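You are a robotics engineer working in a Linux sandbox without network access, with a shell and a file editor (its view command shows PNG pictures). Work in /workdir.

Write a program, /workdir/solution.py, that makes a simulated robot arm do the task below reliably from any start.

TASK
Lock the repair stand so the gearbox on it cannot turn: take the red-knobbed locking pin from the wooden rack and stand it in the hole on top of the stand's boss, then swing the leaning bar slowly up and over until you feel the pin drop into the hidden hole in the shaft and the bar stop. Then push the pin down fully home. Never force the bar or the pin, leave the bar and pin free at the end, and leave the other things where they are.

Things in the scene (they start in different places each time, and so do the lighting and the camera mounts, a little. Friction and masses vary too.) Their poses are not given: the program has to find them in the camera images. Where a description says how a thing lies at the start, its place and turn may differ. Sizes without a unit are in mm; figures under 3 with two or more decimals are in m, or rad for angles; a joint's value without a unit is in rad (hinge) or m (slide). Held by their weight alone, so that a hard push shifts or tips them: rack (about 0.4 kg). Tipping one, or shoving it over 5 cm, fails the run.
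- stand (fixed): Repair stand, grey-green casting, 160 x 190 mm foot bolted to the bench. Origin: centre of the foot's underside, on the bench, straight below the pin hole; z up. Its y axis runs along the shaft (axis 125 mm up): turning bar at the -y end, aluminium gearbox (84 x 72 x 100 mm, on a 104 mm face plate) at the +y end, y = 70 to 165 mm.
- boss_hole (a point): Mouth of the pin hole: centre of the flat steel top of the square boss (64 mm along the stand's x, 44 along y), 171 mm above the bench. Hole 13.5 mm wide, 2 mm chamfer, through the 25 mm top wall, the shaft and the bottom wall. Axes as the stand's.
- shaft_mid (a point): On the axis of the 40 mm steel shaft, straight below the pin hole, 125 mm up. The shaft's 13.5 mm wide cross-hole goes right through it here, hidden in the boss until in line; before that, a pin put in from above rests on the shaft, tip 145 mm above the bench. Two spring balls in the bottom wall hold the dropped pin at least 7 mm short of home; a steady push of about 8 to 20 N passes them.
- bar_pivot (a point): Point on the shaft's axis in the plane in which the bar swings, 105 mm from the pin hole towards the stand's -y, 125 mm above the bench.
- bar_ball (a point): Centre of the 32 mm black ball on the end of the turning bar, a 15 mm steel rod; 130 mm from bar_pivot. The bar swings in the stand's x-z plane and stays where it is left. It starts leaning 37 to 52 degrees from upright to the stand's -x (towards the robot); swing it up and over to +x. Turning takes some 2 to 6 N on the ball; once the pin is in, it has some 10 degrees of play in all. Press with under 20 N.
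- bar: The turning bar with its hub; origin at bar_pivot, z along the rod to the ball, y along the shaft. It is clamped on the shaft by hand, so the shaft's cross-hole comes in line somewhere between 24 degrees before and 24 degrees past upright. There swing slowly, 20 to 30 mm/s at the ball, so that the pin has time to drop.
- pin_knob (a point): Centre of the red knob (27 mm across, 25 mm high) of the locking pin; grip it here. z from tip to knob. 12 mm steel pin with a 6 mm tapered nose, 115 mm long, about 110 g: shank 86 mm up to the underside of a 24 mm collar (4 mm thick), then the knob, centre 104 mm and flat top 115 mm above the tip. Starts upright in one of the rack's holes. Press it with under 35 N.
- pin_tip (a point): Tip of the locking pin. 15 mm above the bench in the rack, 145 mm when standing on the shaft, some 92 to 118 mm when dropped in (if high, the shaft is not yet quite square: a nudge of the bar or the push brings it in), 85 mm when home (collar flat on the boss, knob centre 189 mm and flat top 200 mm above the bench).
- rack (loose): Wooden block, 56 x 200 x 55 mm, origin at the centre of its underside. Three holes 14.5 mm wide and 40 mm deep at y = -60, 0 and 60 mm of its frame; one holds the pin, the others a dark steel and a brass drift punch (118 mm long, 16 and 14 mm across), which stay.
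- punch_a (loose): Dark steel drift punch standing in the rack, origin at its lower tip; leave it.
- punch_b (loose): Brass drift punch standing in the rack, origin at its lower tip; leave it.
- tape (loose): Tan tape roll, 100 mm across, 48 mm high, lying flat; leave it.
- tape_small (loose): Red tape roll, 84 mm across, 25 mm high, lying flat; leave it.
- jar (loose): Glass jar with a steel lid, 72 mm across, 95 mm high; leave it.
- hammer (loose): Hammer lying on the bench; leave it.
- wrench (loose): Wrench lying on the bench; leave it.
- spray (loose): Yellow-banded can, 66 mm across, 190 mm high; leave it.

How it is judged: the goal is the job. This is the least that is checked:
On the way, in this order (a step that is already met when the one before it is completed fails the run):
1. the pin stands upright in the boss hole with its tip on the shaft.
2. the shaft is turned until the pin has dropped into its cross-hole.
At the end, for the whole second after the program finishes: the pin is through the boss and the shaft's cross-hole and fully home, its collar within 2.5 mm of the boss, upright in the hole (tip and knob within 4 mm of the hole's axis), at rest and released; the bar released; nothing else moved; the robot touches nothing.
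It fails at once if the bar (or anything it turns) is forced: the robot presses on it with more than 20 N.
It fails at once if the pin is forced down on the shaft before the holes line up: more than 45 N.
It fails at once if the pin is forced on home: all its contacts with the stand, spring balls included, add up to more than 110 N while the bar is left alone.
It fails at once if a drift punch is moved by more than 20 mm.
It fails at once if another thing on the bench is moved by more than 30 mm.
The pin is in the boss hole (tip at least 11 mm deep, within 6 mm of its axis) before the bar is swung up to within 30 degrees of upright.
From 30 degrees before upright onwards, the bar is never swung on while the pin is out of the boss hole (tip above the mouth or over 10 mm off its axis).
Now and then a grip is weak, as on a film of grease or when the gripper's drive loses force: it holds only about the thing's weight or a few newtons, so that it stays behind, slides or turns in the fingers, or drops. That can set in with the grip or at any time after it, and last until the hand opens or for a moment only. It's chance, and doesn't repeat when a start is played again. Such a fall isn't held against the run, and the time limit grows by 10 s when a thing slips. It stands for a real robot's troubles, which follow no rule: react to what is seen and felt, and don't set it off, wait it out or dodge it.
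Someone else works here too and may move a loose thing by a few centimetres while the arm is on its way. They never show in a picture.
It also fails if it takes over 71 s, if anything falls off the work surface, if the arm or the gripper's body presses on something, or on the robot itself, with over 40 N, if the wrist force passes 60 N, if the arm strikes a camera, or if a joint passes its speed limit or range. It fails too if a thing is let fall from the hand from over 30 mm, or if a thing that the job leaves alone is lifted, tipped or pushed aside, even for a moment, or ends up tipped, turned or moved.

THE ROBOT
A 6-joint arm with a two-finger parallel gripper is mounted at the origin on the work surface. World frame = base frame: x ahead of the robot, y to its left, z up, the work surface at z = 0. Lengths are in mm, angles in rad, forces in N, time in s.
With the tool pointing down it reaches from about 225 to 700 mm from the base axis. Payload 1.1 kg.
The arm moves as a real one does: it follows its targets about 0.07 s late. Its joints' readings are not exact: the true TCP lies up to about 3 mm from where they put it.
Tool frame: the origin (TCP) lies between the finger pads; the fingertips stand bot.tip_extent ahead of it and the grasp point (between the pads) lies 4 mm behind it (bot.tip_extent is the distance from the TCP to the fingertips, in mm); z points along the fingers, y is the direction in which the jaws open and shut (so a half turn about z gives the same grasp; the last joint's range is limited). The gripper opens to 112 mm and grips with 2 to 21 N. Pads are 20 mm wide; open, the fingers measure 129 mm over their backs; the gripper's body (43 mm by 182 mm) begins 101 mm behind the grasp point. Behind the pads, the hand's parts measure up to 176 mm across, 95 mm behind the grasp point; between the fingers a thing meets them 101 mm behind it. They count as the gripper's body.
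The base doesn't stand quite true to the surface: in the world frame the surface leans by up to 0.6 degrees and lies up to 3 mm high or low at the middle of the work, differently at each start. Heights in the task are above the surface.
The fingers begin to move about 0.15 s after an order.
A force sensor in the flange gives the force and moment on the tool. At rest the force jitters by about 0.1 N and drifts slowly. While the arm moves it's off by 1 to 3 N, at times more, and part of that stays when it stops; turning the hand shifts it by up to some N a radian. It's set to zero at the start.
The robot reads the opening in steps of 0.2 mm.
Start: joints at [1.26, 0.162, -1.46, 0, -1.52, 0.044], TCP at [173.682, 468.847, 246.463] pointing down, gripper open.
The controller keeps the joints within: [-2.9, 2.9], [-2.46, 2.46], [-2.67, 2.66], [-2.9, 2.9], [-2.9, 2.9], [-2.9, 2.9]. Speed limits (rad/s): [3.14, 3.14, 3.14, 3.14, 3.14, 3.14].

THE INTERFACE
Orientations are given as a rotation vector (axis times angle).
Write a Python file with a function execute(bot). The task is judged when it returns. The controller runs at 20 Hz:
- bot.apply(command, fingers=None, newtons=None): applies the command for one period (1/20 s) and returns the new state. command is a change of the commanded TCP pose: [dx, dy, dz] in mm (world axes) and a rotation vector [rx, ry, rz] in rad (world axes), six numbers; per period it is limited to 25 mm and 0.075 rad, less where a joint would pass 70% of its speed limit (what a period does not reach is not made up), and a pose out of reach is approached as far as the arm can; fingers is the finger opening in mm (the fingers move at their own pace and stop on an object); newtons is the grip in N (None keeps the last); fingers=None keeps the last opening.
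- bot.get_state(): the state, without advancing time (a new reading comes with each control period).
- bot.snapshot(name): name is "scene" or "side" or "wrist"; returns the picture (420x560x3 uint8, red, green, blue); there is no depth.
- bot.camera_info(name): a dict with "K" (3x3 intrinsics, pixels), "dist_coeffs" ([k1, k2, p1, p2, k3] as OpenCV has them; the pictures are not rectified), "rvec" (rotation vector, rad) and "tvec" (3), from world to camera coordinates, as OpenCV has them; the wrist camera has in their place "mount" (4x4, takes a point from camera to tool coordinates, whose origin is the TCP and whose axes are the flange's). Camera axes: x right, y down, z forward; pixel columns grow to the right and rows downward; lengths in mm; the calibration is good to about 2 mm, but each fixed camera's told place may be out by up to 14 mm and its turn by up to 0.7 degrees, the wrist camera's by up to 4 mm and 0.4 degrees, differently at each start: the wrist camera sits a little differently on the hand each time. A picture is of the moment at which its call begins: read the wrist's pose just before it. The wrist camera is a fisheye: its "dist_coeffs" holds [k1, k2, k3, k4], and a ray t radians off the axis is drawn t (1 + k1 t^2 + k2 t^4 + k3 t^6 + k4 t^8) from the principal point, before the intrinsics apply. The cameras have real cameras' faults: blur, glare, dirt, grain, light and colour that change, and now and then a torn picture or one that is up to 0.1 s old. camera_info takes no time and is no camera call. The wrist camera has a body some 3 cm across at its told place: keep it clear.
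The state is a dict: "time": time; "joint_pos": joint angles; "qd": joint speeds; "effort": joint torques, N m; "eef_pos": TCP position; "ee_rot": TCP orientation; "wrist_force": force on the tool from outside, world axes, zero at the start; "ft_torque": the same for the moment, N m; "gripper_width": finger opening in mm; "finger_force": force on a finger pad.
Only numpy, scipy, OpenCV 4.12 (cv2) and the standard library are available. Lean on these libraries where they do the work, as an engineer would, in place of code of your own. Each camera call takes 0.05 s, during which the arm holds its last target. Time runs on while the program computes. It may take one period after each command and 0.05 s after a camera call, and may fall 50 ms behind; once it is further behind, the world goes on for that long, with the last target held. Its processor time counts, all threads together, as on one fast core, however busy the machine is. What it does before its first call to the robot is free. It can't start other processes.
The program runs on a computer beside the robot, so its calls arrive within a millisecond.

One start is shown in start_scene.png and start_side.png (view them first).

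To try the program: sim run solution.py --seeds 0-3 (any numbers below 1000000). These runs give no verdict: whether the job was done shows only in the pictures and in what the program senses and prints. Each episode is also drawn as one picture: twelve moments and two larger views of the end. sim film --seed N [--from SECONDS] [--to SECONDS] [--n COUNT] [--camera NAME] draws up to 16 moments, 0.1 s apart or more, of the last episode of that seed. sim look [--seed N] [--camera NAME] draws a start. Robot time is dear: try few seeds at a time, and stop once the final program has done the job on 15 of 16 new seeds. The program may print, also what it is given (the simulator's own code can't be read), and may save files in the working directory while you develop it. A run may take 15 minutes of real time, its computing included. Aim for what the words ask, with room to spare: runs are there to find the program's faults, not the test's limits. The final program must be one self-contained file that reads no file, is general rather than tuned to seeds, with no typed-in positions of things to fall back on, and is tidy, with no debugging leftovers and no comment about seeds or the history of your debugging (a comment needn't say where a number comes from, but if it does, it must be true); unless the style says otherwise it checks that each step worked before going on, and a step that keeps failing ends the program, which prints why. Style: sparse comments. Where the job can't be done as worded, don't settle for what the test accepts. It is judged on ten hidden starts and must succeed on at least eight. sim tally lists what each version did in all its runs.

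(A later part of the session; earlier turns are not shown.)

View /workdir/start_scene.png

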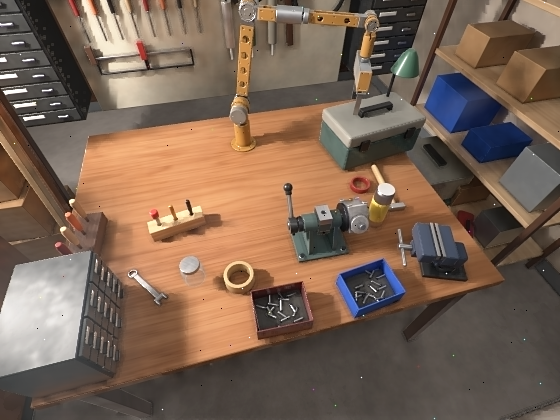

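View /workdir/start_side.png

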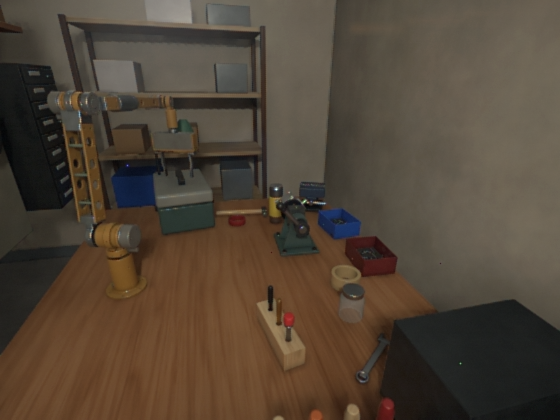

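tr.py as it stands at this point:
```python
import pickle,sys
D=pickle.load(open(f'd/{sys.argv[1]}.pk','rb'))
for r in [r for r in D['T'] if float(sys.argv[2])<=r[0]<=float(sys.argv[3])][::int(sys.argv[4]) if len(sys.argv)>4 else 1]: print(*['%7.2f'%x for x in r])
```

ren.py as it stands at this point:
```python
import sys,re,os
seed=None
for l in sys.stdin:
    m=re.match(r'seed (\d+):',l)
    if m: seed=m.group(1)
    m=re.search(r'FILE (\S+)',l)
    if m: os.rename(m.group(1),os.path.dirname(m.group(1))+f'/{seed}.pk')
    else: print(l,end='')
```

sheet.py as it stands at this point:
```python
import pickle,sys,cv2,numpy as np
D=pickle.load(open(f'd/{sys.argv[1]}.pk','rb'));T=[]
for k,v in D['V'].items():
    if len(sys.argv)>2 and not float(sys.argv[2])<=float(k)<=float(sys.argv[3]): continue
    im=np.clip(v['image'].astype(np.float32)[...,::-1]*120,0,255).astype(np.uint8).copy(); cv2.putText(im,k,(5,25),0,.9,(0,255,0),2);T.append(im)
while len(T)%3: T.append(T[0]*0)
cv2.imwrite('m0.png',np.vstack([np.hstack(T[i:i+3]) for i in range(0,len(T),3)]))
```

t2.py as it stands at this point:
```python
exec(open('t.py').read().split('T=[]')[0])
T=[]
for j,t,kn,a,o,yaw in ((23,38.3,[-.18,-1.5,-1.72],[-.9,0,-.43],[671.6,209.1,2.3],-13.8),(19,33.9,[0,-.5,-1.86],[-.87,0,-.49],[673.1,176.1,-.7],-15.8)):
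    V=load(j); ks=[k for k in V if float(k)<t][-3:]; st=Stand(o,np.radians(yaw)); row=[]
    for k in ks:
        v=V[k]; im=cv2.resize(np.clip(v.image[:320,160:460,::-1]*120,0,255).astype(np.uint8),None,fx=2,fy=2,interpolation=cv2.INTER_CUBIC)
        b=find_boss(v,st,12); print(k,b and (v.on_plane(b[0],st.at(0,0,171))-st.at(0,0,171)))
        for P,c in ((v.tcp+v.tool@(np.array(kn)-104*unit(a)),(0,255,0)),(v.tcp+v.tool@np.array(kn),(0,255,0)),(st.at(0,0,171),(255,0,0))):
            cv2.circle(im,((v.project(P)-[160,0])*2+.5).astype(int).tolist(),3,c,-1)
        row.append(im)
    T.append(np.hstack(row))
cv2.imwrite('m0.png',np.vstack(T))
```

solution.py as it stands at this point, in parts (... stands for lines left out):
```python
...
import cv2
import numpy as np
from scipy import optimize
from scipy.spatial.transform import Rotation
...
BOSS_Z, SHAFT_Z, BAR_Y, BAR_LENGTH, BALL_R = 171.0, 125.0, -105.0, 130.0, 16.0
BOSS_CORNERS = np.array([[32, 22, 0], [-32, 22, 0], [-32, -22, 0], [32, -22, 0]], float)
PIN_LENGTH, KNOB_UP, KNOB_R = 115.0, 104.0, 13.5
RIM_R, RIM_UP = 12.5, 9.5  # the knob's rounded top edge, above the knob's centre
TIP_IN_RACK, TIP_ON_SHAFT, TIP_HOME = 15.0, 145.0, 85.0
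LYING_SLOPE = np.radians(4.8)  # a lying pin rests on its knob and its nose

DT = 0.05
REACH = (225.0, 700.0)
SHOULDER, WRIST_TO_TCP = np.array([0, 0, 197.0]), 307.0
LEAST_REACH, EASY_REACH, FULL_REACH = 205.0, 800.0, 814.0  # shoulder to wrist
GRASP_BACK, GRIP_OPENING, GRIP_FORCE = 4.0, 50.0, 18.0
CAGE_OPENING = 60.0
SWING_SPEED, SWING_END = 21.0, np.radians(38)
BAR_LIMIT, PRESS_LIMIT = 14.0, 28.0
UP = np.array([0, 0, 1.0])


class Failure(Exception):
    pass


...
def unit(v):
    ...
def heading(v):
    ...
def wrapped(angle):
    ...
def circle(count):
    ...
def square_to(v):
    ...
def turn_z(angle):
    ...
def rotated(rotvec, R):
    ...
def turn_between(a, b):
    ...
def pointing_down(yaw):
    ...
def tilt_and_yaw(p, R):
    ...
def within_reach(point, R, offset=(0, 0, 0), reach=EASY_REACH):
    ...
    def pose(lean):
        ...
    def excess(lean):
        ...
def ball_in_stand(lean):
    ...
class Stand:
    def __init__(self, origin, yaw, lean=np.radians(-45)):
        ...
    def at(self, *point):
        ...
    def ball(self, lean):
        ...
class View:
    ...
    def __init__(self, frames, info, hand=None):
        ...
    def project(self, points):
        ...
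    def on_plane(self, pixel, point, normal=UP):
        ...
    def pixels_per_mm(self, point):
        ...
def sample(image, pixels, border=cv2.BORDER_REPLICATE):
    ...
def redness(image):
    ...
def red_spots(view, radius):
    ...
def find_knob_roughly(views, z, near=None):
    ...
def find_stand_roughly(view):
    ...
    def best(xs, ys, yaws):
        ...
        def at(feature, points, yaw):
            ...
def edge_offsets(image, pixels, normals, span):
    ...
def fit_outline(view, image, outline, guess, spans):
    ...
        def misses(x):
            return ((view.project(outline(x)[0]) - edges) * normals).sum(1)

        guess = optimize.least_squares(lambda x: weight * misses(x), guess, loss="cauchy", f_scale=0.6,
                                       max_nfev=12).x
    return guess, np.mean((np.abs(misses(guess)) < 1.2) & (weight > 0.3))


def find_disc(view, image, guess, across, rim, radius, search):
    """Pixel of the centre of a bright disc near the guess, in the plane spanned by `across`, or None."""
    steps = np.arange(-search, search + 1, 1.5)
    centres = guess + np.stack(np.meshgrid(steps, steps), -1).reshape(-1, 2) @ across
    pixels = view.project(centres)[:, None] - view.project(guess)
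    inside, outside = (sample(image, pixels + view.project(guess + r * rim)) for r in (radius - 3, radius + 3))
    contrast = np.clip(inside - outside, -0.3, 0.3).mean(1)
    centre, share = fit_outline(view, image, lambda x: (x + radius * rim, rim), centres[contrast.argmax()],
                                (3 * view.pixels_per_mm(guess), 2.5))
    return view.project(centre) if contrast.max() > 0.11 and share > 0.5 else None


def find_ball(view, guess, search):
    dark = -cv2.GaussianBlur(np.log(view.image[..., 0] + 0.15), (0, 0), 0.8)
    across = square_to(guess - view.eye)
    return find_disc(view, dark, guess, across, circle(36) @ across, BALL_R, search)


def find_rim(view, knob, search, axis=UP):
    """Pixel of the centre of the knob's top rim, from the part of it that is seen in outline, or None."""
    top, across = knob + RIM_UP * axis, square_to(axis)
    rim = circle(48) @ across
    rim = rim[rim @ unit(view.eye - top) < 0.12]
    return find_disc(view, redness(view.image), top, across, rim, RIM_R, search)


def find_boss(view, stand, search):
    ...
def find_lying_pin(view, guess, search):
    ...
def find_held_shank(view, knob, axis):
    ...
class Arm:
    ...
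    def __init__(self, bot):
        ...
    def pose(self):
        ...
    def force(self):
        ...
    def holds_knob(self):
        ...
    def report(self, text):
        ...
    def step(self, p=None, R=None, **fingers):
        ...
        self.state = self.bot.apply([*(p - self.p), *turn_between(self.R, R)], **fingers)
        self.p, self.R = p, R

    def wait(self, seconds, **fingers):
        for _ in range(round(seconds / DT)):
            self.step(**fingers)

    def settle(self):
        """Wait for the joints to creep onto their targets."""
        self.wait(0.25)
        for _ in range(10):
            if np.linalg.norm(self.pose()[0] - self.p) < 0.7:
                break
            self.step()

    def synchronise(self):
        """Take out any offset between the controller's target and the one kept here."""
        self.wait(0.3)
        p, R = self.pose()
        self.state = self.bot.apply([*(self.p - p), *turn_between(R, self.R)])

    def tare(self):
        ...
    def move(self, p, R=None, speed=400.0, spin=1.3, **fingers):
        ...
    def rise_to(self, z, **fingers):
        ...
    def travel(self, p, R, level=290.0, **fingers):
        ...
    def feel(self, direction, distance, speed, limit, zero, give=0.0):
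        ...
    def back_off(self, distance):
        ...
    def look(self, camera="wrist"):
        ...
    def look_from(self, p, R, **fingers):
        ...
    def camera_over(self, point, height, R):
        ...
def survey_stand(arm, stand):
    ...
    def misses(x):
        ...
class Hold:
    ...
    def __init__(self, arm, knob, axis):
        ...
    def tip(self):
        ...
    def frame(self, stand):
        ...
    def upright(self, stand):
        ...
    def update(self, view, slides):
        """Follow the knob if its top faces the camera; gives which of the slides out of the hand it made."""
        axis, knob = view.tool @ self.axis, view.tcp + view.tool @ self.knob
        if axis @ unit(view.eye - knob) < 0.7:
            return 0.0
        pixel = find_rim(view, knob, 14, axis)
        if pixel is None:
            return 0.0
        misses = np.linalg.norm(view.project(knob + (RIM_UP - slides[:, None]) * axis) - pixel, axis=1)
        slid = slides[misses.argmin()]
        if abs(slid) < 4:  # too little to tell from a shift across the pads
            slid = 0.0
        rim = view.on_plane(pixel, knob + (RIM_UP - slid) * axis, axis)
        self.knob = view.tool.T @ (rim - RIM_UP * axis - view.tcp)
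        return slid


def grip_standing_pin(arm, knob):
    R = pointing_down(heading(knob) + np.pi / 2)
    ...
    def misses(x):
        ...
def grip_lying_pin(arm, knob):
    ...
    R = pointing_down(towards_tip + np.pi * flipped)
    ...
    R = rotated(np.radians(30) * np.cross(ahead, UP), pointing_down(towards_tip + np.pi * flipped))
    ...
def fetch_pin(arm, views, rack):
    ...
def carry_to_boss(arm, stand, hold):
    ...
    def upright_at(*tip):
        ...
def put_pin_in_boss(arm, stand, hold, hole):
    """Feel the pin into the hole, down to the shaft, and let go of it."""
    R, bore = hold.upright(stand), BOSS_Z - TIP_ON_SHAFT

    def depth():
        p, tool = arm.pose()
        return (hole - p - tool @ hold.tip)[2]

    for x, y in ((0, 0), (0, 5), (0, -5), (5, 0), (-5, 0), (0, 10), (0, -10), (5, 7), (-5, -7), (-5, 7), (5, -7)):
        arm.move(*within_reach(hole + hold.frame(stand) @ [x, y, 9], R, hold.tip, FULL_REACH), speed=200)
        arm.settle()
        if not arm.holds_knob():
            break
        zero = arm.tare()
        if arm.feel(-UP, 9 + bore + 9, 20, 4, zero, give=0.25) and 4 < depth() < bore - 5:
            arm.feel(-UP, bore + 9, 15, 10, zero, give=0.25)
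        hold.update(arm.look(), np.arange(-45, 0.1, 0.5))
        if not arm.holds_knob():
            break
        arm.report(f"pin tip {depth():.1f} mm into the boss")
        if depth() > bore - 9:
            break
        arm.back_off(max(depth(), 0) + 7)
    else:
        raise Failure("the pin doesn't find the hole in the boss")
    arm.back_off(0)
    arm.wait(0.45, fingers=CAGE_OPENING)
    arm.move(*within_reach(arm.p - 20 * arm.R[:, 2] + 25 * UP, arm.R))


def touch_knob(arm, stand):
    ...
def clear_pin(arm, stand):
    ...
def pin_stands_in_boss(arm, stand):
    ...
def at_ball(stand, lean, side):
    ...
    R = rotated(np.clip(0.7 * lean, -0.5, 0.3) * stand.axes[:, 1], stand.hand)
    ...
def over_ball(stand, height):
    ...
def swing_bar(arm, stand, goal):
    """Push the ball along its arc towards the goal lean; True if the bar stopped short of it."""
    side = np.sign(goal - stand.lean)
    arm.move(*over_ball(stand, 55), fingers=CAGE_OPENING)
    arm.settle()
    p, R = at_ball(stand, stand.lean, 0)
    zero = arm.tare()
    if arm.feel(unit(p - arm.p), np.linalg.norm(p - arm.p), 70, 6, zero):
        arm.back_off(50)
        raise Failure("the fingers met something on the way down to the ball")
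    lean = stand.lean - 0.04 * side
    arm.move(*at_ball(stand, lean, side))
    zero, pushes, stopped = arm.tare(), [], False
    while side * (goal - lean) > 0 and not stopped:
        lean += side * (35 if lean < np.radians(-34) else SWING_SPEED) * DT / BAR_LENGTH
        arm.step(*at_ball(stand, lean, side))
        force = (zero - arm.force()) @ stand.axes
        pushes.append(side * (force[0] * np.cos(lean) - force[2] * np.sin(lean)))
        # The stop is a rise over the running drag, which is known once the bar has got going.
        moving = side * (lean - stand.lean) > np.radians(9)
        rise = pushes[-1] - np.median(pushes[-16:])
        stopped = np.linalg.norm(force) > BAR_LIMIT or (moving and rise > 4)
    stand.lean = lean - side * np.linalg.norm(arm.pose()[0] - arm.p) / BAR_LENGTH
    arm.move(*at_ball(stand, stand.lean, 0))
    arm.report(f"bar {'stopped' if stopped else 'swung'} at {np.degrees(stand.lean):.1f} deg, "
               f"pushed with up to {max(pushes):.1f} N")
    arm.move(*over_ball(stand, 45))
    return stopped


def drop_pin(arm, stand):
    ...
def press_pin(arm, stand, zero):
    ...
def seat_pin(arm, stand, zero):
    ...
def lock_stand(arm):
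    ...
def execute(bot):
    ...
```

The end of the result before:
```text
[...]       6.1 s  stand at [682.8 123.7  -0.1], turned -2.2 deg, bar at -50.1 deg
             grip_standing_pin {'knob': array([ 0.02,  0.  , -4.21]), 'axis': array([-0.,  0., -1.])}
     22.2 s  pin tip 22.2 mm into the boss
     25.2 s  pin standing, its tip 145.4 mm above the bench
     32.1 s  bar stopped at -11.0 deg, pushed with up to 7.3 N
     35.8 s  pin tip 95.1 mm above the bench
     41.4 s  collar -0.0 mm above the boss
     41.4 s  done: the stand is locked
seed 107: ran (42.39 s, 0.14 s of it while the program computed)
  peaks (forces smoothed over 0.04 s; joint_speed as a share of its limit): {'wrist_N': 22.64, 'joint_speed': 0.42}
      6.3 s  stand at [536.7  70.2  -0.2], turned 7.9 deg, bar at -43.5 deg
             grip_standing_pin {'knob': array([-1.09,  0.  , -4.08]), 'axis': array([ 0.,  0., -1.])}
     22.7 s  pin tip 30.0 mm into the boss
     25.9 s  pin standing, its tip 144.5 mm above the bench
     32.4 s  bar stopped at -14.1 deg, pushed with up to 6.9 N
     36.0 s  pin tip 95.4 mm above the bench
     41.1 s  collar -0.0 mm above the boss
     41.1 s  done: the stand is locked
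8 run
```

```bash
cd /workdir; cat > t3.py <<'E'
exec(open('t.py').read().split('T=[]')[0])
np.set_printoptions(precision=1,suppress=True,linewidth=200)
for j in (100,101,104,106,19,23):
    T=np.array(pickle.load(open(f'd/{j}.pk','rb'))['T'])
    dq=np.abs(np.diff(T[:,11:14],axis=0)/np.diff(T[:,0])[:,None]); 
    v=np.linalg.norm(np.diff(T[:,1:4],axis=0),axis=1)/.05
    i=dq.max(1).argmax(); print(j,T[i,0],T[i,1:4],dq[i],v[i],'end err',T[-1,4:7], 'maxF before press',np.linalg.norm(T[T[:,0]<T[-1,0]-6,7:10],axis=1).max())
for j in list(range(100,108))+list(range(3,9)):
    V=load(j);k=list(V); r=find_knob_roughly([V[k[0]],V[k[1]]],119.)[1]
    T=np.array(pickle.load(open(f'd/{j}.pk','rb'))['T']); i=np.argmax(T[:,10]<30); print(j,(T[i,1:3]-r[:2]))
E
python3 t3.py; python3 tr.py 106 16 26 3; (cat solution.py dev.py; echo "GRIP_FORCE=2.0") > p7.py;  sim run p7.py --seeds 26-27 | python3 ren.py | grep -v -E 'find_knob_r|drawn|printed'
```

```text
100 5.0167 [506.2  94.2 343.9] [0.  0.  1.3] 37.20868753990646 end err [ 0.3  0.1 -2.8] maxF before press 6.709382213703394
101 5.575 [570.8 -34.6 343.9] [0.  0.  1.3] 21.71093692731959 end err [ 0.5  0.2 -2.3] maxF before press 8.130822366650747
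104 4.6583 [521.2  48.7 343.9] [0.  0.  1.3] 28.818560799188415 end err [-0.  -0.4 -2.1] maxF before press 6.793577316408311
106 25.5917 [629.1  82.  278.4] [0.2 1.5 0.1] 279.2799284337056 end err [-1.4 -0.3 -1.3] maxF before press 9.42355828435766
19 19.275 [ 522.2 -316.3  283.2] [0.  0.  1.4] 45.69235370473464 end err [-2.4 -0.8  0.3] maxF before press 6.765113166986401
23 23.8833 [424.4 159.1 284.6] [0.  0.  1.4] 60.073109691355654 end err [-0.7 -0.9 -1.5] maxF before press 15.655180227635945
100 [6.2 3.2]
101 [-1.3  2.1]
102 [ 2.  11.1]
103 [ 3.8 -9.1]
104 [ 6.7 -4.1]
105 [7.7 5.6]
106 [2.7 2.1]
107 [3.1 6.4]
3 [-5.7 -3.7]
4 [14.   2.3]
5 [6.2 3.2]
6 [ -8.7 -10.7]
7 [10.3 -7.9]
8 [-9.2  7.1]
  16.04  545.31   25.29  368.15   -0.45  -19.87    1.26   -0.09   -0.68   -1.95   26.49   -0.03   -1.79   -1.33
  16.19  544.42   69.39  367.98   -0.91  -16.71    1.43    0.14   -1.18   -1.51   26.49   -0.02   -1.81   -1.30
  16.34  543.72  103.77  367.84   -1.07  -12.55    1.39   -0.79   -0.46   -2.28   26.49   -0.01   -1.83   -1.27
  16.49  543.27  126.11  367.75   -0.03   -7.06    1.28   -1.25   -0.18   -1.00   26.49   -0.01   -1.84   -1.26
  16.64  543.11  134.07  367.72    0.25   -1.04    0.71   -1.14    0.33   -0.69   26.49   -0.00   -1.84   -1.25
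  16.79  549.42  132.00  358.23   -5.12    1.56    7.59   -3.09   -0.16    0.48   26.49   -0.00   -1.84   -1.25
  16.94  562.75  127.63  338.18   -5.54    2.49   10.86   -0.30    0.14   -0.23   26.49   -0.00   -1.81   -1.26
  17.09  574.68  123.71  320.25   -3.11    1.58    6.39   -0.82   -0.78   -0.41   26.49   -0.00   -1.76   -1.28
  17.24  579.00  122.04  315.53   -0.20   -2.27   -0.35   -0.92   -0.41   -0.41   26.49   -0.00   -1.75   -1.28
  17.39  595.76  113.25  313.09  -10.28    6.63    0.23   -1.60    1.07   -0.89   26.49   -0.00   -1.76   -1.30
  17.54  624.04   98.41  308.97  -14.19    8.67    0.99   -1.40   -0.45   -1.57   26.49   -0.00   -1.78   -1.33
  17.69  653.98   82.70  304.61  -12.98    8.39    0.47   -0.14   -0.38   -1.34   26.49   -0.00   -1.81   -1.36
  17.84  675.67   71.32  301.45   -7.04    4.19   -1.01    0.74    0.96   -1.34   26.49   -0.00   -1.85   -1.39
  17.99  680.67   68.69  300.72    0.14   -2.10   -3.21   -0.59    0.03   -1.17   26.49   -0.00   -1.88   -1.40
  18.14  680.67   68.69  300.72    0.34   -1.27   -1.25   -0.82    0.04   -0.70   26.49   -0.00   -1.88   -1.40
  18.29  680.67   68.69  300.72    0.05    0.76   -0.89   -0.67    0.25   -0.61   26.49   -0.00   -1.88   -1.40
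  18.44  680.67   68.69  300.72   -0.15    2.48   -0.66   -0.83   -0.34   -0.99   26.49   -0.00   -1.88   -1.40
  18.59  680.67   68.69  300.72   -0.17    2.40   -0.56   -0.74   -0.39   -0.76   26.49   -0.00   -1.88   -1.40
  18.89  680.72   69.99  300.23   -0.24    1.13   -0.01   -0.80   -0.60   -0.80   26.49   -0.00   -1.88   -1.40
  19.04  681.26   85.47  294.41   -0.22  -11.49    5.27   -0.34   -2.27    0.06   26.49   -0.00   -1.88   -1.38
  19.19  682.03  107.75  286.03   -0.76  -10.33    7.53   -0.34   -0.31   -0.61   26.49   -0.00   -1.86   -1.35
  19.34  682.57  123.24  280.21   -0.68   -0.11    3.97   -1.53    1.51   -2.08   26.49   -0.00   -1.85   -1.33
  19.49  682.62  124.54  279.72   -0.30    4.09    0.71   -0.36   -0.31   -0.58   26.49   -0.00   -1.84   -1.32
  19.64  682.62  124.54  279.72    0.03    2.39    0.64   -0.52   -0.50   -1.23   26.49   -0.00   -1.84   -1.32
  19.79  682.62  124.54  279.72    0.11    0.77    0.48   -0.38   -0.51   -0.91   26.49   -0.00   -1.84   -1.32
  19.94  682.62  124.54  279.72    0.09    0.08    0.35   -0.62    0.04   -0.43   26.49   -0.00   -1.84   -1.32
  20.09  682.62  124.54  278.72    0.01   -0.16    1.21   -0.77   -0.13   -0.41   26.49   -0.00   -1.84   -1.32
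  20.24  682.62  124.54  275.72    0.04   -0.17   -1.25   -0.73   -0.36   -1.00   26.49   -0.00   -1.84   -1.32
  20.39  682.62  124.54  272.72    0.26   -0.12   -1.47   -0.52   -0.27   -0.47   26.49   -0.00   -1.83   -1.32
  20.54  682.62  124.54  269.72    0.14   -0.14    0.17   -0.50   -0.14   -0.32   26.49   -0.00   -1.82   -1.32
  20.69  682.62  124.54  266.72    0.03   -0.17    1.04   -1.05   -0.15   -0.48   26.49   -0.00   -1.81   -1.32
  20.84  682.62  124.54  263.72   -0.14   -0.32    2.45   -0.63    0.11    0.50   26.49   -0.00   -1.80   -1.32
  20.99  682.62  124.54  260.72   -0.14   -0.29    1.14   -1.49   -0.34   -0.46   26.49   -0.00   -1.79   -1.32
  21.14  682.58  124.52  257.72    0.02   -0.22    1.10   -0.87   -0.14   -0.32   26.49   -0.00   -1.78   -1.32
  21.29  682.58  124.52  254.72    0.01   -0.21    1.30   -0.42   -0.89   -0.60   26.49   -0.00   -1.77   -1.32
  21.44  682.59  124.48  251.72    0.00   -0.17    1.38   -0.28   -0.26   -0.83   26.49   -0.00   -1.76   -1.32
  21.59  682.59  124.48  248.72    0.01   -0.15    1.42   -0.76    0.26   -0.28   26.49   -0.00   -1.75   -1.32
  21.74  682.59  124.48  245.72    0.04   -0.16    1.41   -0.44   -0.20   -0.70   26.49   -0.00   -1.75   -1.32
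  21.89  682.59  124.48  242.72   -0.11   -0.20    3.31   -0.99    0.03    2.52   26.49   -0.00   -1.74   -1.32
  22.04  682.59  124.48  239.72   -0.22   -0.24    4.53   -1.51   -0.48    2.93   26.49   -0.00   -1.73   -1.32
  22.34  682.38  124.37  241.35   -0.21   -0.09    2.64   -0.64   -0.80    5.59   26.49   -0.00   -1.73   -1.32
  22.49  682.23  124.29  243.99   -0.49   -0.07    0.23   -0.48   -0.70    0.65   26.49   -0.00   -1.73   -1.32
  22.64  682.23  124.29  243.99   -0.93   -0.26   -0.09   -0.60   -0.26    0.51   29.40   -0.00   -1.74   -1.32
  22.79  682.23  124.29  243.99   -0.54    0.03   -0.69   -0.52   -0.77    0.72   47.38   -0.00   -1.74   -1.32
  22.94  682.23  124.29  245.25   -0.12    0.13   -1.40   -1.23   -0.22    0.05   59.29   -0.00   -1.74   -1.32
  23.09  682.23  124.29  259.83   -0.27    0.12   -7.65   -0.16   -1.68   -0.87   60.02   -0.00   -1.76   -1.32
  23.24  682.23  124.30  279.27    0.10    0.19   -7.29   -0.85   -0.36    0.86   60.02   -0.00   -1.82   -1.32
  23.39  682.23  124.30  288.99    0.34    0.21   -1.23   -0.58   -0.09    1.30   60.02   -0.00   -1.87   -1.32
  23.54  682.60  123.90  283.12   -0.14    0.60    4.29   -0.28   -0.71    0.73   60.02   -0.00   -1.87   -1.32
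  23.69  682.81  123.67  279.93    1.04    1.40   -2.07   -0.54   -0.11    0.05   45.44   -0.00   -1.85   -1.32
  23.84  682.81  123.67  279.93    0.53    1.15   -1.15   -0.07   -0.39    0.51   25.52   -0.00   -1.84   -1.32
  23.99  682.81  123.67  279.93    0.33    0.62   -0.06   -0.61   -0.00    0.24    5.59   -0.00   -1.85   -1.32
  24.14  682.81  123.67  279.93    0.22    0.27    0.23   -0.59    0.01    0.27    0.49   -0.00   -1.85   -1.32
  24.29  682.81  123.67  277.93   -0.07    0.03    2.11   -0.82   -0.32    0.56    0.49   -0.00   -1.84   -1.32
  24.44  682.81  123.67  271.93   -0.19   -0.00    2.71   -1.12   -0.31    0.34    0.49   -0.00   -1.83   -1.32
  24.59  682.81  123.67  265.93   -0.10    0.01    2.46   -0.68   -0.11    1.30    0.49   -0.00   -1.81   -1.32
  24.74  682.86  123.70  268.28   -0.13   -0.00   -0.04   -0.96    0.16    2.88    0.49   -0.00   -1.80   -1.32
  24.89  682.97  123.74  276.29   -2.42   -0.46   -1.87   -0.64   -0.13   -0.20    0.49   -0.00   -1.83   -1.32
  25.04  682.97  123.74  285.61   -0.31    0.01   -5.04   -0.70   -0.17   -0.07    0.49   -0.00   -1.84   -1.32
  25.19  682.97  123.74  294.93   -0.51   -0.06   -1.57   -0.32   -0.46    1.15    0.49   -0.00   -1.87   -1.32
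  25.34  673.40  116.32  291.99    7.83    5.43   -0.91    0.31   -0.48    0.48    0.49   -0.00   -1.82   -1.32
  25.49  649.46   97.78  284.64   13.43    9.67    1.59    0.47    0.53    0.63   15.07   -0.02   -1.64   -1.33
  25.64  618.34   73.67  275.08   13.73   10.85    4.13    0.08    0.19    2.54   34.75   -0.05   -1.42   -1.34
  25.79  587.23   49.56  265.52   12.59   10.05    4.73   -0.31    1.47    0.39   54.92   -0.07   -1.22   -1.35
  25.94  563.29   31.02  258.16    8.48    6.78    3.65   -0.70    0.57   -0.11   59.78   -0.09   -1.06   -1.36
seed 26: ran (45.18 s, 0.13 s of it while the program computed)
  peaks (forces smoothed over 0.04 s; joint_speed as a share of its limit): {'wrist_N': 23.21, 'joint_speed': 0.42}
      7.0 s  stand at [505.6 -17.   -0.6], turned 6.5 deg, bar at -47.4 deg
             grip_standing_pin {'knob': array([-0.13,  0.  , -5.15]), 'axis': array([-0.,  0., -1.])}
     21.6 s  pin tip 29.3 mm into the boss
     24.5 s  pin standing, its tip 143.3 mm above the bench
     35.0 s  bar stopped at 21.0 deg, pushed with up to 9.1 N
     38.8 s  pin tip 96.0 mm above the bench
     43.9 s  collar 0.0 mm above the boss
     43.9 s  done: the stand is locked
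seed 27: ran (40.3 s, 0.15 s of it while the program computed)
  peaks (forces smoothed over 0.04 s; joint_speed as a share of its limit): {'wrist_N': 4.42, 'joint_speed': 0.43}
      5.7 s  stand at [570.9 167.6   0.2], turned -6.7 deg, bar at -49.8 deg
             grip_standing_pin {'knob': array([-0.11,  0.  , -4.01]), 'axis': array([-0.,  0., -1.])}
     19.1 s  pin tip -4.2 mm into the boss
     20.6 s  pin tip -3.4 mm into the boss
     22.7 s  pin tip -2.5 mm into the boss
     24.2 s  pin tip -2.4 mm into the boss
     26.4 s  pin tip -1.4 mm into the boss
     28.5 s  pin tip -1.2 mm into the boss
     30.8 s  pin tip -0.8 mm into the boss
     33.0 s  pin tip -0.5 mm into the boss
     35.3 s  pin tip 0.4 mm into the boss
     37.0 s  pin tip 0.6 mm into the boss
     38.8 s  pin tip 0.7 mm into the boss
     39.0 s  giving up: the pin doesn't find the hole in the boss
2 run
```

```bash
cd /workdir; python3 sheet.py 27 10 23; python3 tr.py 27 11.5 21 3
```

View /workdir/m0.png

```text
  11.60  400.49 -249.24  112.46   -0.13    0.21    0.00   -0.35   -0.20    0.47   50.06   -0.00   -1.21   -1.54
  11.75  400.49 -249.24  112.46   -0.15    0.23   -0.02   -0.32   -0.15    0.33   47.14   -0.00   -1.21   -1.54
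  11.90  400.49 -249.24  112.46   -0.14    0.22    0.00   -0.41   -0.31    0.02   28.92   -0.00   -1.21   -1.54
  12.05  400.49 -249.24  112.46   -0.15    0.22   -0.01   -0.10   -0.14    0.13   26.97   -0.00   -1.21   -1.54
  12.20  400.49 -249.24  118.95   -1.47    0.98   -6.20   -0.02   -1.02   -1.52   26.97   -0.00   -1.21   -1.54
  12.35  400.49 -249.24  134.11   -1.70    1.10   -9.18    0.15   -0.28   -1.37   26.97   -0.00   -1.24   -1.54
  12.50  400.49 -249.24  151.43   -0.76    0.58   -7.69   -0.38   -0.24   -0.22   26.97   -0.00   -1.28   -1.54
  12.65  400.49 -249.24  164.41   -0.09    0.20   -4.16    0.26   -0.77   -1.41   26.97   -0.00   -1.32   -1.54
  12.80  400.49 -249.24  168.93    0.07    0.12   -1.00   -0.26    0.09   -0.83   26.97   -0.00   -1.33   -1.54
  12.95  400.49 -249.24  188.52   -1.27    0.95  -10.71   -1.22   -0.09   -0.83   26.97   -0.00   -1.36   -1.54
  13.10  400.49 -249.24  224.53   -0.76    0.66  -16.22   -0.08   -0.02   -1.28   26.97   -0.00   -1.43   -1.54
  13.25  400.49 -249.24  268.73   -0.21    0.35  -18.27    0.78    0.62   -0.46   26.97   -0.00   -1.52   -1.54
  13.40  400.49 -249.24  312.93   -0.13    0.31  -16.56   -0.54   -0.66   -1.52   26.97   -0.00   -1.62   -1.54
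  13.55  400.49 -249.24  348.94   -1.24    0.89  -10.39    0.04   -0.38   -0.52   26.97   -0.00   -1.72   -1.54
  13.70  400.49 -249.24  368.53   -2.11    1.38   -2.51    0.05    0.77   -0.20   26.97   -0.00   -1.79   -1.54
  13.85  400.82 -244.60  369.98   -1.69   -3.48    2.56    0.23   -0.80   -1.52   26.97   -0.00   -1.80   -1.54
  14.00  402.47 -222.10  369.89   -0.85  -13.41    0.57   -0.08   -0.82   -0.83   26.97    0.00   -1.80   -1.52
  14.15  405.21 -184.45  369.73   -0.70  -18.48    0.32   -0.60   -1.70   -0.38   26.97    0.00   -1.79   -1.49
  14.30  408.78 -135.59  369.52   -0.59  -22.18    0.57    0.65   -0.44   -1.08   26.97    0.00   -1.79   -1.44
  14.45  412.87  -79.50  369.28   -0.49  -24.38    0.82   -0.59   -0.73    0.20   26.97    0.00   -1.79   -1.36
  14.60  417.21  -20.11  369.03   -0.35  -24.98    0.95    0.85   -0.61   -1.32   26.97    0.00   -1.79   -1.28
  14.75  421.49   38.62  368.79   -1.90  -22.65    0.55    0.12   -0.73    2.03   26.97    0.00   -1.79   -1.20
  14.90  425.44   92.74  368.56   -2.67  -20.06    0.06   -1.11    1.04   -1.99   26.97    0.00   -1.79   -1.12
  15.05  428.77  138.30  368.37   -2.14  -16.07   -0.00    0.33    0.00   -0.35   26.97    0.00   -1.79   -1.07
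  15.20  431.18  171.34  368.23   -1.79  -10.46   -0.16    0.78    0.82   -0.73   26.97    0.00   -1.79   -1.03
  15.35  432.39  187.92  368.16   -1.42   -3.39   -0.27    0.35    1.00   -0.31   26.97    0.00   -1.79   -1.00
  15.50  435.40  187.88  363.62   -3.29    1.88    3.79   -0.52    0.10   -0.81   26.97    0.00   -1.79   -1.00
  15.65  446.98  183.04  345.69   -5.50    3.37   10.86   -1.27    0.68    0.01   26.97   -0.00   -1.76   -1.01
  15.80  459.93  177.63  325.65   -4.58    2.77    8.68   -0.38    0.18   -0.04   26.97   -0.00   -1.72   -1.03
  15.95  466.06  175.07  316.15    0.16   -1.15    1.97    0.07    1.00   -1.78   26.97   -0.00   -1.68   -1.05
  16.10  476.30  168.63  314.59   -8.00    4.65   -0.15   -1.48    3.05   -0.97   26.97    0.00   -1.68   -1.05
  16.25  500.70  153.26  310.87  -12.69    7.79    0.86   -0.20    0.92   -1.16   26.97   -0.00   -1.68   -1.10
  16.40  529.84  134.92  306.43  -12.66    8.38    0.85   -0.09    1.50   -0.82   26.97   -0.00   -1.68   -1.15
  16.55  554.24  119.56  302.71   -8.11    5.53   -0.07    0.25    0.30   -1.40   26.97   -0.00   -1.68   -1.19
  16.70  564.48  113.11  301.15   -1.19   -1.25   -1.57    0.28    0.21   -0.73   26.97   -0.00   -1.69   -1.21
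  16.85  564.48  113.11  301.15    0.65   -1.66   -0.62    0.03    1.08   -0.84   26.97   -0.00   -1.69   -1.22
  17.00  564.48  113.11  301.15    0.23    0.00   -0.37    0.38    0.69   -0.99   26.97   -0.00   -1.69   -1.22
  17.30  565.78  123.16  297.32   -1.70   -7.32    3.40    0.28   -0.19   -0.19   26.97   -0.00   -1.70   -1.21
  17.45  568.54  144.37  289.23   -1.48  -10.02    4.45   -0.20    0.12    0.26   26.97   -0.00   -1.68   -1.18
  17.60  571.01  163.35  281.98   -0.53   -5.07    2.63    1.76    0.30   -0.64   26.97   -0.00   -1.67   -1.15
  17.75  571.63  168.15  280.15   -0.89    3.34   -0.28   -0.07    1.24   -1.23   26.97    0.00   -1.66   -1.13
  17.90  571.63  168.15  280.15   -0.34    2.76    0.12   -0.40    0.84   -0.87   26.97   -0.00   -1.66   -1.13
  18.05  571.63  168.15  280.15   -0.01    1.47    0.12    0.42    0.32   -1.25   26.97   -0.00   -1.66   -1.13
  18.20  571.63  168.15  280.15    0.11    0.59    0.14   -0.43    0.40   -0.72   26.97   -0.00   -1.66   -1.13
  18.35  571.63  168.15  280.15    0.15    0.24    0.13    0.13    0.50   -0.97   26.97   -0.00   -1.66   -1.13
  18.50  571.63  168.15  278.15    0.30    0.20    2.13   -0.04    0.71   -0.84   26.97   -0.00   -1.66   -1.13
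  18.65  571.63  168.15  275.15    1.10    0.43    2.36    0.31    0.69   -0.25   26.97   -0.00   -1.66   -1.13
  18.80  571.63  168.15  272.15    0.70    0.29    1.02    0.36    0.63   -1.18   26.97   -0.00   -1.65   -1.13
  18.95  571.63  168.15  269.15    0.45    0.14    2.71   -0.03    0.68    2.61   26.97   -0.00   -1.64   -1.13
  19.25  572.08  168.31  271.74    0.11    0.03   -0.63    0.61    1.22    3.05   26.97   -0.00   -1.64   -1.13
  19.40  572.90  168.60  278.34   -3.53   -1.23   -4.45   -0.48    0.81   -1.21   26.97   -0.00   -1.66   -1.13
  19.55  571.92  172.45  276.49    0.76   -3.62   -0.15    0.64    0.96   -0.71   26.97   -0.00   -1.66   -1.13
  19.70  571.74  173.16  276.15    0.79   -2.62   -0.26   -0.38    0.59   -0.86   26.97   -0.00   -1.66   -1.12
  19.85  571.74  173.16  276.15    0.16   -0.15   -0.33   -0.20    0.32   -0.78   26.97   -0.00   -1.66   -1.12
  20.00  571.74  173.16  276.15   -0.66    2.37   -0.18   -0.13    0.66   -1.11   26.97   -0.00   -1.66   -1.12
  20.15  571.74  173.16  274.15   -0.37    2.15    1.92   -0.18   -0.31   -0.75   26.97   -0.00   -1.66   -1.12
  20.30  571.74  173.13  271.15    0.47    2.72    2.72    0.16    0.86   -0.97   26.97   -0.00   -1.65   -1.12
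  20.45  571.74  173.13  268.15    0.21    1.80    2.99    0.02    1.27    3.69   26.97   -0.00   -1.64   -1.12
  20.75  572.03  173.75  274.24   -0.11   -0.12   -3.66    0.35    0.77    0.57   26.97   -0.00   -1.64   -1.12
  20.90  572.04  172.96  277.40   -2.10    0.07   -2.49    0.14    0.15   -0.43   26.97   -0.00   -1.66   -1.12
```

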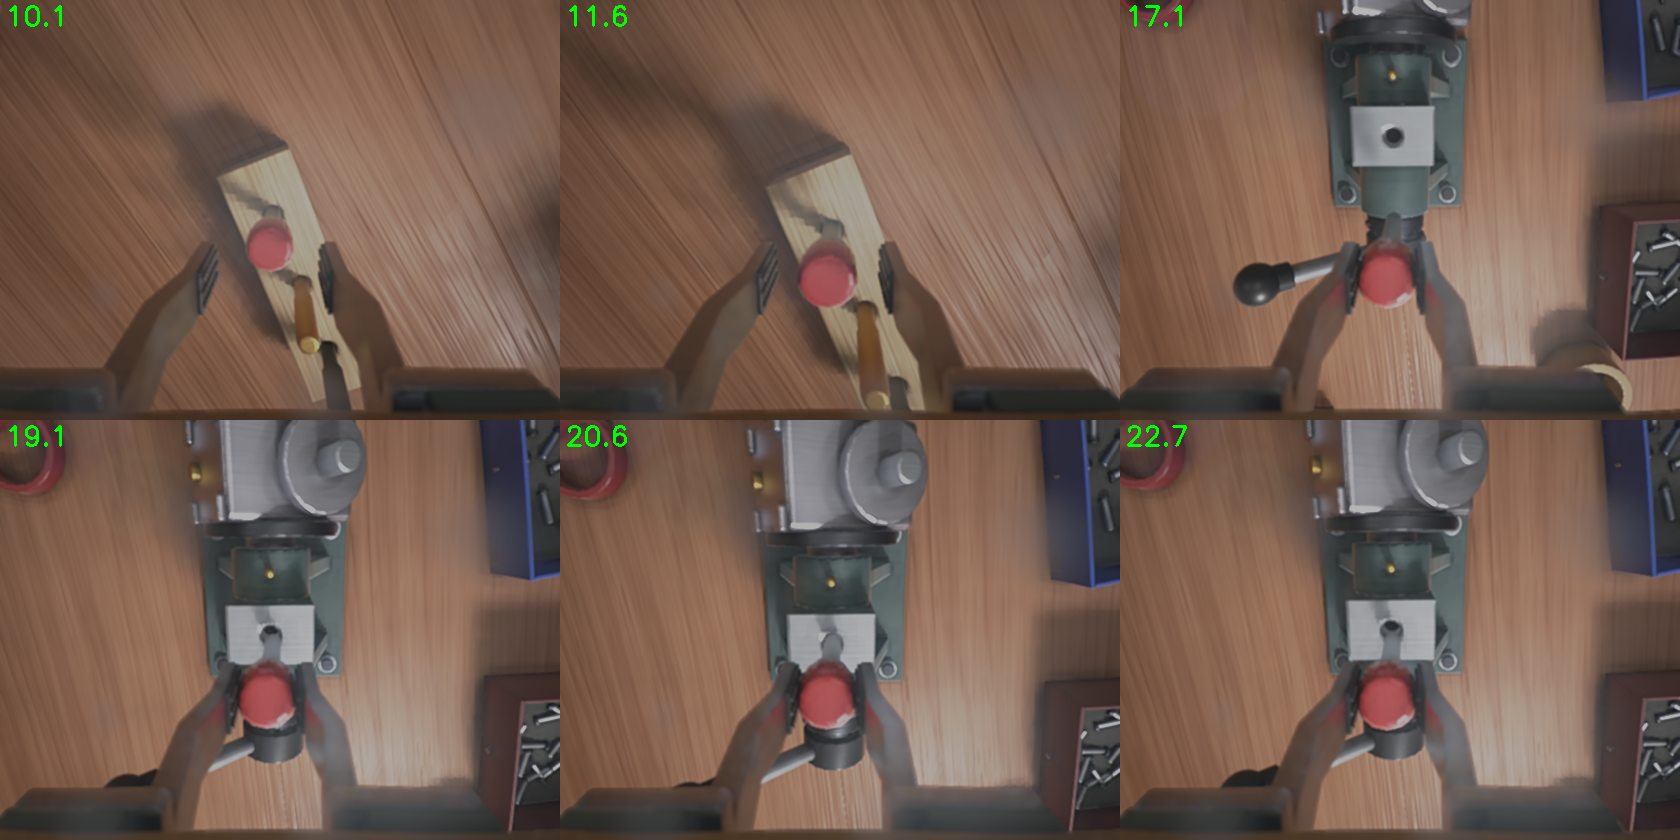

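```bash
cd /workdir; cat > t2.py <<'E'
exec(open('t.py').read().split('T=[]')[0])
T=[]
V=load(27); st=Stand([570.9,167.6,.2],np.radians(-6.7))
for k in [k for k in V if float(k)>11][:10]:
    v=V[k]; im=cv2.resize(np.clip(v.image[180:315,230:310,::-1]*150,0,255).astype(np.uint8),None,fx=5,fy=5,interpolation=cv2.INTER_CUBIC)
    kn=np.array([-.1,0,-4]); px=find_rim(v,v.tcp+v.tool@kn,14); print(k,px,((v.on_plane(px,v.tcp+13.5*UP)-v.tcp)@v.tool).round(1),((v.tcp-st.origin)@st.axes).round(1))
    for P,c in ((v.tcp+v.tool@(kn+[0,0,104]),(0,255,0)),(v.tcp+v.tool@(kn-[0,0,9.5]),(0,255,0)),(st.at(0,0,171),(255,0,0))):
        cv2.circle(im,((v.project(P)-[230,180])*5+2).astype(int).tolist(),3,c,-1)
    cv2.putText(im,k,(5,25),0,.9,(0,255,0),2);T.append(im)
cv2.imwrite('m0.png',np.vstack([np.hstack(T[:5]),np.hstack(T[5:])]))
E
python3 t2.py
```

View /workdir/m0.png

```text
11.6 [267.56211524 279.98379181] [  0.1   0.2 -13.5] [-120.8 -433.7  112.2]
17.1 [265.49150349 279.93872821] [  0.1  -0.7 -13.5] [ -0.  -54.2 300.6]
19.1 [266.26613408 283.86482453] [ -1.7  -0.4 -13.5] [  1.    0.8 271.5]
20.6 [265.87352449 284.22689607] [ -1.9  -0.6 -13.5] [  0.4   7.1 270.8]
22.7 [266.93130043 284.36612679] [ -2.   -0.1 -13.5] [ 2.000e-01 -3.300e+00  2.702e+02]
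24.2 [266.8340193  285.67062055] [ -2.6  -0.2 -13.5] [  5.3   1.1 269.4]
26.4 [266.4296412 285.6453407] [ -2.6  -0.4 -13.5] [ -5.    1.9 269.1]
28.5 [266.41260237 286.72964965] [ -3.1  -0.4 -13.5] [  0.3  11.6 268.3]
30.8 [266.93720935 286.93028764] [ -3.2  -0.1 -13.5] [-2.000e-01 -7.400e+00  2.678e+02]
33.0 [266.02993734 287.49014809] [ -3.4  -0.5 -13.5] [  4.9   8.9 267.5]
```

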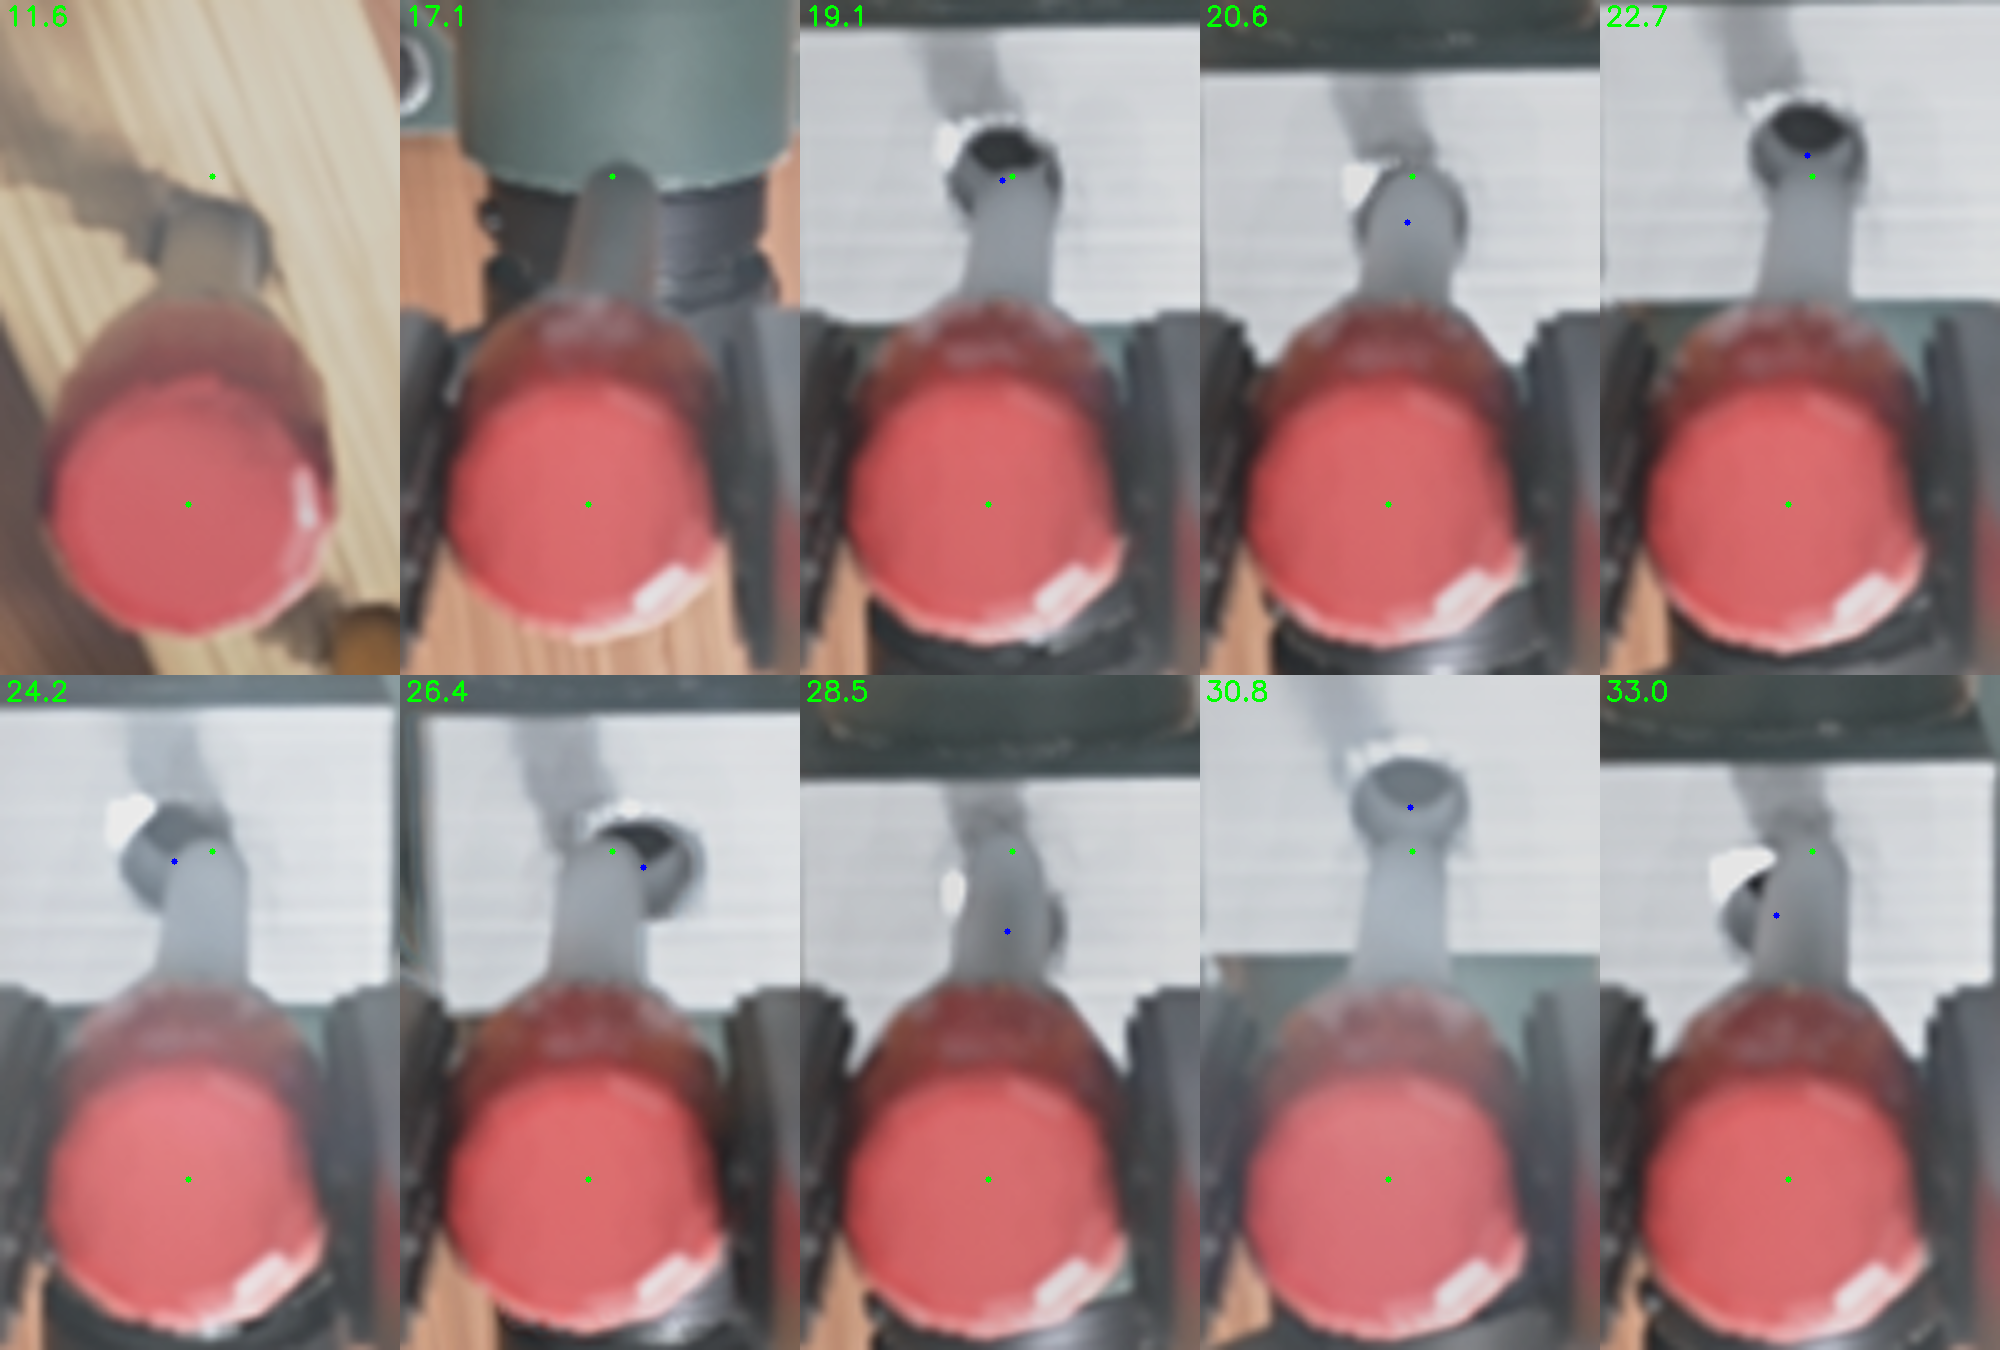

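```bash
cd /workdir; python3 - <<'E'
s=open('solution.py').read()
def rep(a,b):
    global s
    assert s.count(a)==1,(s.count(a),a)
    s=s.replace(a,b)
def between(a,b,new):
    global s
    i=s.index(a);j=s.index(b,i);s=s[:i]+new+s[j:]
rep("def find_disc(view, image, guess, across, rim, radius, search):","def find_disc(view, image, guess, across, rim, radius, search, known_depth=False):")
between("    centre, share = fit_outline(view, image, lambda x: (x + radius","def find_ball",'''    start, freedom = centres[contrast.argmax()], across if known_depth else np.eye(3)
    shift, share = fit_outline(view, image, lambda x: (start + x @ freedom + radius * rim, rim),
                               np.zeros(len(freedom)), (3 * view.pixels_per_mm(guess), 2.5))
    return view.project(start + shift @ freedom) if contrast.max() > 0.11 and share > 0.5 else None


''')
rep("def find_rim(view, knob, search, axis=UP):","def find_rim(view, knob, search, axis=UP, known_depth=False):")
rep("rim, RIM_R, search)","rim, RIM_R, search, known_depth)")
rep("find_rim(view, knob, 14, axis)","find_rim(view, knob, 14, axis, known_depth=True)")
between("    def settle(self)","    def synchronise",'''    def settle(self, steady=1):
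        """Wait for the joints to creep onto their targets and to stay there for some periods."""
        self.wait(0.25)
        close = 0
        for _ in range(8 + 3 * steady):
            close = close + 1 if np.linalg.norm(self.pose()[0] - self.p) < 0.7 else 0
            if close >= steady:
                break
            self.step()

''')
between("    for x, y in ((0, 0), (0, 5)","    else:\n        raise Failure(\"the pin doesn't find",'''    for x, y in HOLE_SEARCH:
        arm.move(*within_reach(hole + hold.frame(stand) @ [x, y, 8], R, hold.tip, FULL_REACH), speed=90)
        arm.settle(steady=4)
        if not arm.holds_knob():
            break
        zero = arm.tare()
        if arm.feel(-UP, 8 + 10, 20, 2.5, zero, give=0.25):
            arm.feel(-UP, 5, 12, 9, zero, give=0.25)  # lets the chamfer draw the nose in
            hold.update(arm.look(), np.arange(-45, 0.1, 0.5))
        if depth() > 5.5:
            if arm.feel(-UP, bore + 8 - depth(), 20, 4, zero, give=0.25) and depth() < bore - 4:
                arm.feel(-UP, bore + 8 - depth(), 15, 10, zero, give=0.25)
            hold.update(arm.look(), np.arange(-45, 0.1, 0.5))
        if not arm.holds_knob():
            break
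        arm.report(f"pin tip {depth():.1f} mm into the boss")
        if depth() > bore - 9:
            break
        arm.back_off(max(depth(), 0) + 7)
''')
rep("CAGE_OPENING = 60.0\n","""CAGE_OPENING = 60.0
HOLE_SEARCH = ((0, 0), (0, 4), (0, -4), (0, 8), (0, -8), (3.5, 2), (-3.5, -2), (3.5, -2), (-3.5, 2), (0, 12),
               (0, -12))  # the pin turns most easily about the jaws' axis, so y comes first
""")
rep("arm.move(*over_ball(stand, 55), fingers=CAGE_OPENING)","arm.move(*over_ball(stand, 55), speed=200, spin=0.8, fingers=CAGE_OPENING)")
open('solution.py','w').write(s)
E
cat > t3.py <<'E'
exec(open('t.py').read().split('T=[]')[0])
np.set_printoptions(precision=1,suppress=True,linewidth=200)
for j in list(range(100,108))+[3,4,5,6,7,8,26,27]:
    V=load(j); T=np.array(pickle.load(open(f'd/{j}.pk','rb'))['T']); t0=T[np.argmax(T[:,10]<30),0]
    ks=[k for k in V if float(k)<t0][-1:]+[k for k in V if float(k)>t0][:2]; o=[]
    for kd in (False,True):
      for k in ks:
        v=V[k]; px=find_rim(v,v.tcp+v.tool@[0,0,-4.7],14,known_depth=kd); o.append(None if px is None else ((v.on_plane(px,v.tcp+14.2*UP)-v.tcp)@v.tool)[:2])
    print(j,*o[:3],' | ',*o[3:])
E
python3 t3.py
```

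```text
100 [-0.2 -0.4] [ 0.1 -0.3] [-1.  -0.4]  |  [-0.3 -0.4] [-0.4 -0.5] [-1.4 -0.5]
101 [-0.1  0.4] [-0.  -0.4] [-0.7 -0.2]  |  [-0.3  0.4] [-0.6 -0.3] [-1.6 -0. ]
102 [ 0.4 -0.2] [-0.5 -0.8] [-0.9 -0.6]  |  [ 0.4 -0.2] [-0.  -0.5] [-0.5 -0.4]
103 [0.2 0.1] [-0.5 -0.4] [-2.2 -0.2]  |  [-0.7 -0.1] [-0.5 -0.4] [-2.2 -0.2]
104 [ 0.4 -0.3] [ 0.3 -0.4] [-1.  -0.2]  |  [ 0.  -0.4] [-0.1 -0.4] [-1.5 -0.2]
105 [-0.9  0.4] [-0.4  0.6] [-1.5  0.7]  |  [-1.3  0.4] [-1.   0.5] [-2.4  0.7]
106 [0.8 0.4] [1.6 0.1] [-0.6  0.8]  |  [0.5 0.4] [0.6 0.5] [-0.9  0.9]
107 [-1.1  0.4] [-1.7  0.6] [-1.8  0.6]  |  [-1.1  0.4] [-2.1  0.7] [-2.5  0.4]
3 [0.7 0.6] [0.7 1. ] [0.3 1.1]  |  [0.6 0.6] [0.5 0.8] [-0.1  1.2]
4 [-0.4  0. ] [-0.3  0.9] [-1.2  1.1]  |  [-0.9 -0. ] [-0.9  0.7] [-2.   1.2]
5 [ 0.4 -0.3] [-0.3 -0. ] [-1.2  0. ]  |  [ 0.2 -0.4] [ 0.2 -0.1] [-1.  -0.1]
6 [-1.3 -0.2] [-2.7  0.1] [-2.9  0.3]  |  [-1.6 -0.1] [-2.3  0.5] [-2.5  0.5]
7 [0.8 0.4] [0.4 0.1] [-0.3 -0.1]  |  [0.5 0.4] [ 0.2 -0.1] [-0.5 -0.1]
8 [-0.3 -0.5] [-0.9 -1.2] [-1.6 -1. ]  |  [-0.7 -0.6] [-1.  -1.2] [-1.9 -1. ]
26 [-0.5  0.1] [-1.3  1.2] [-2.   1.1]  |  [-0.9  0.1] [-1.3  1.2] [-1.8  1.1]
27 [0.4 0.2] [ 0.4 -0.7] [-1.4 -0.4]  |  [0.3 0.2] [ 0.8 -0.5] [-1.1 -0.2]
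```

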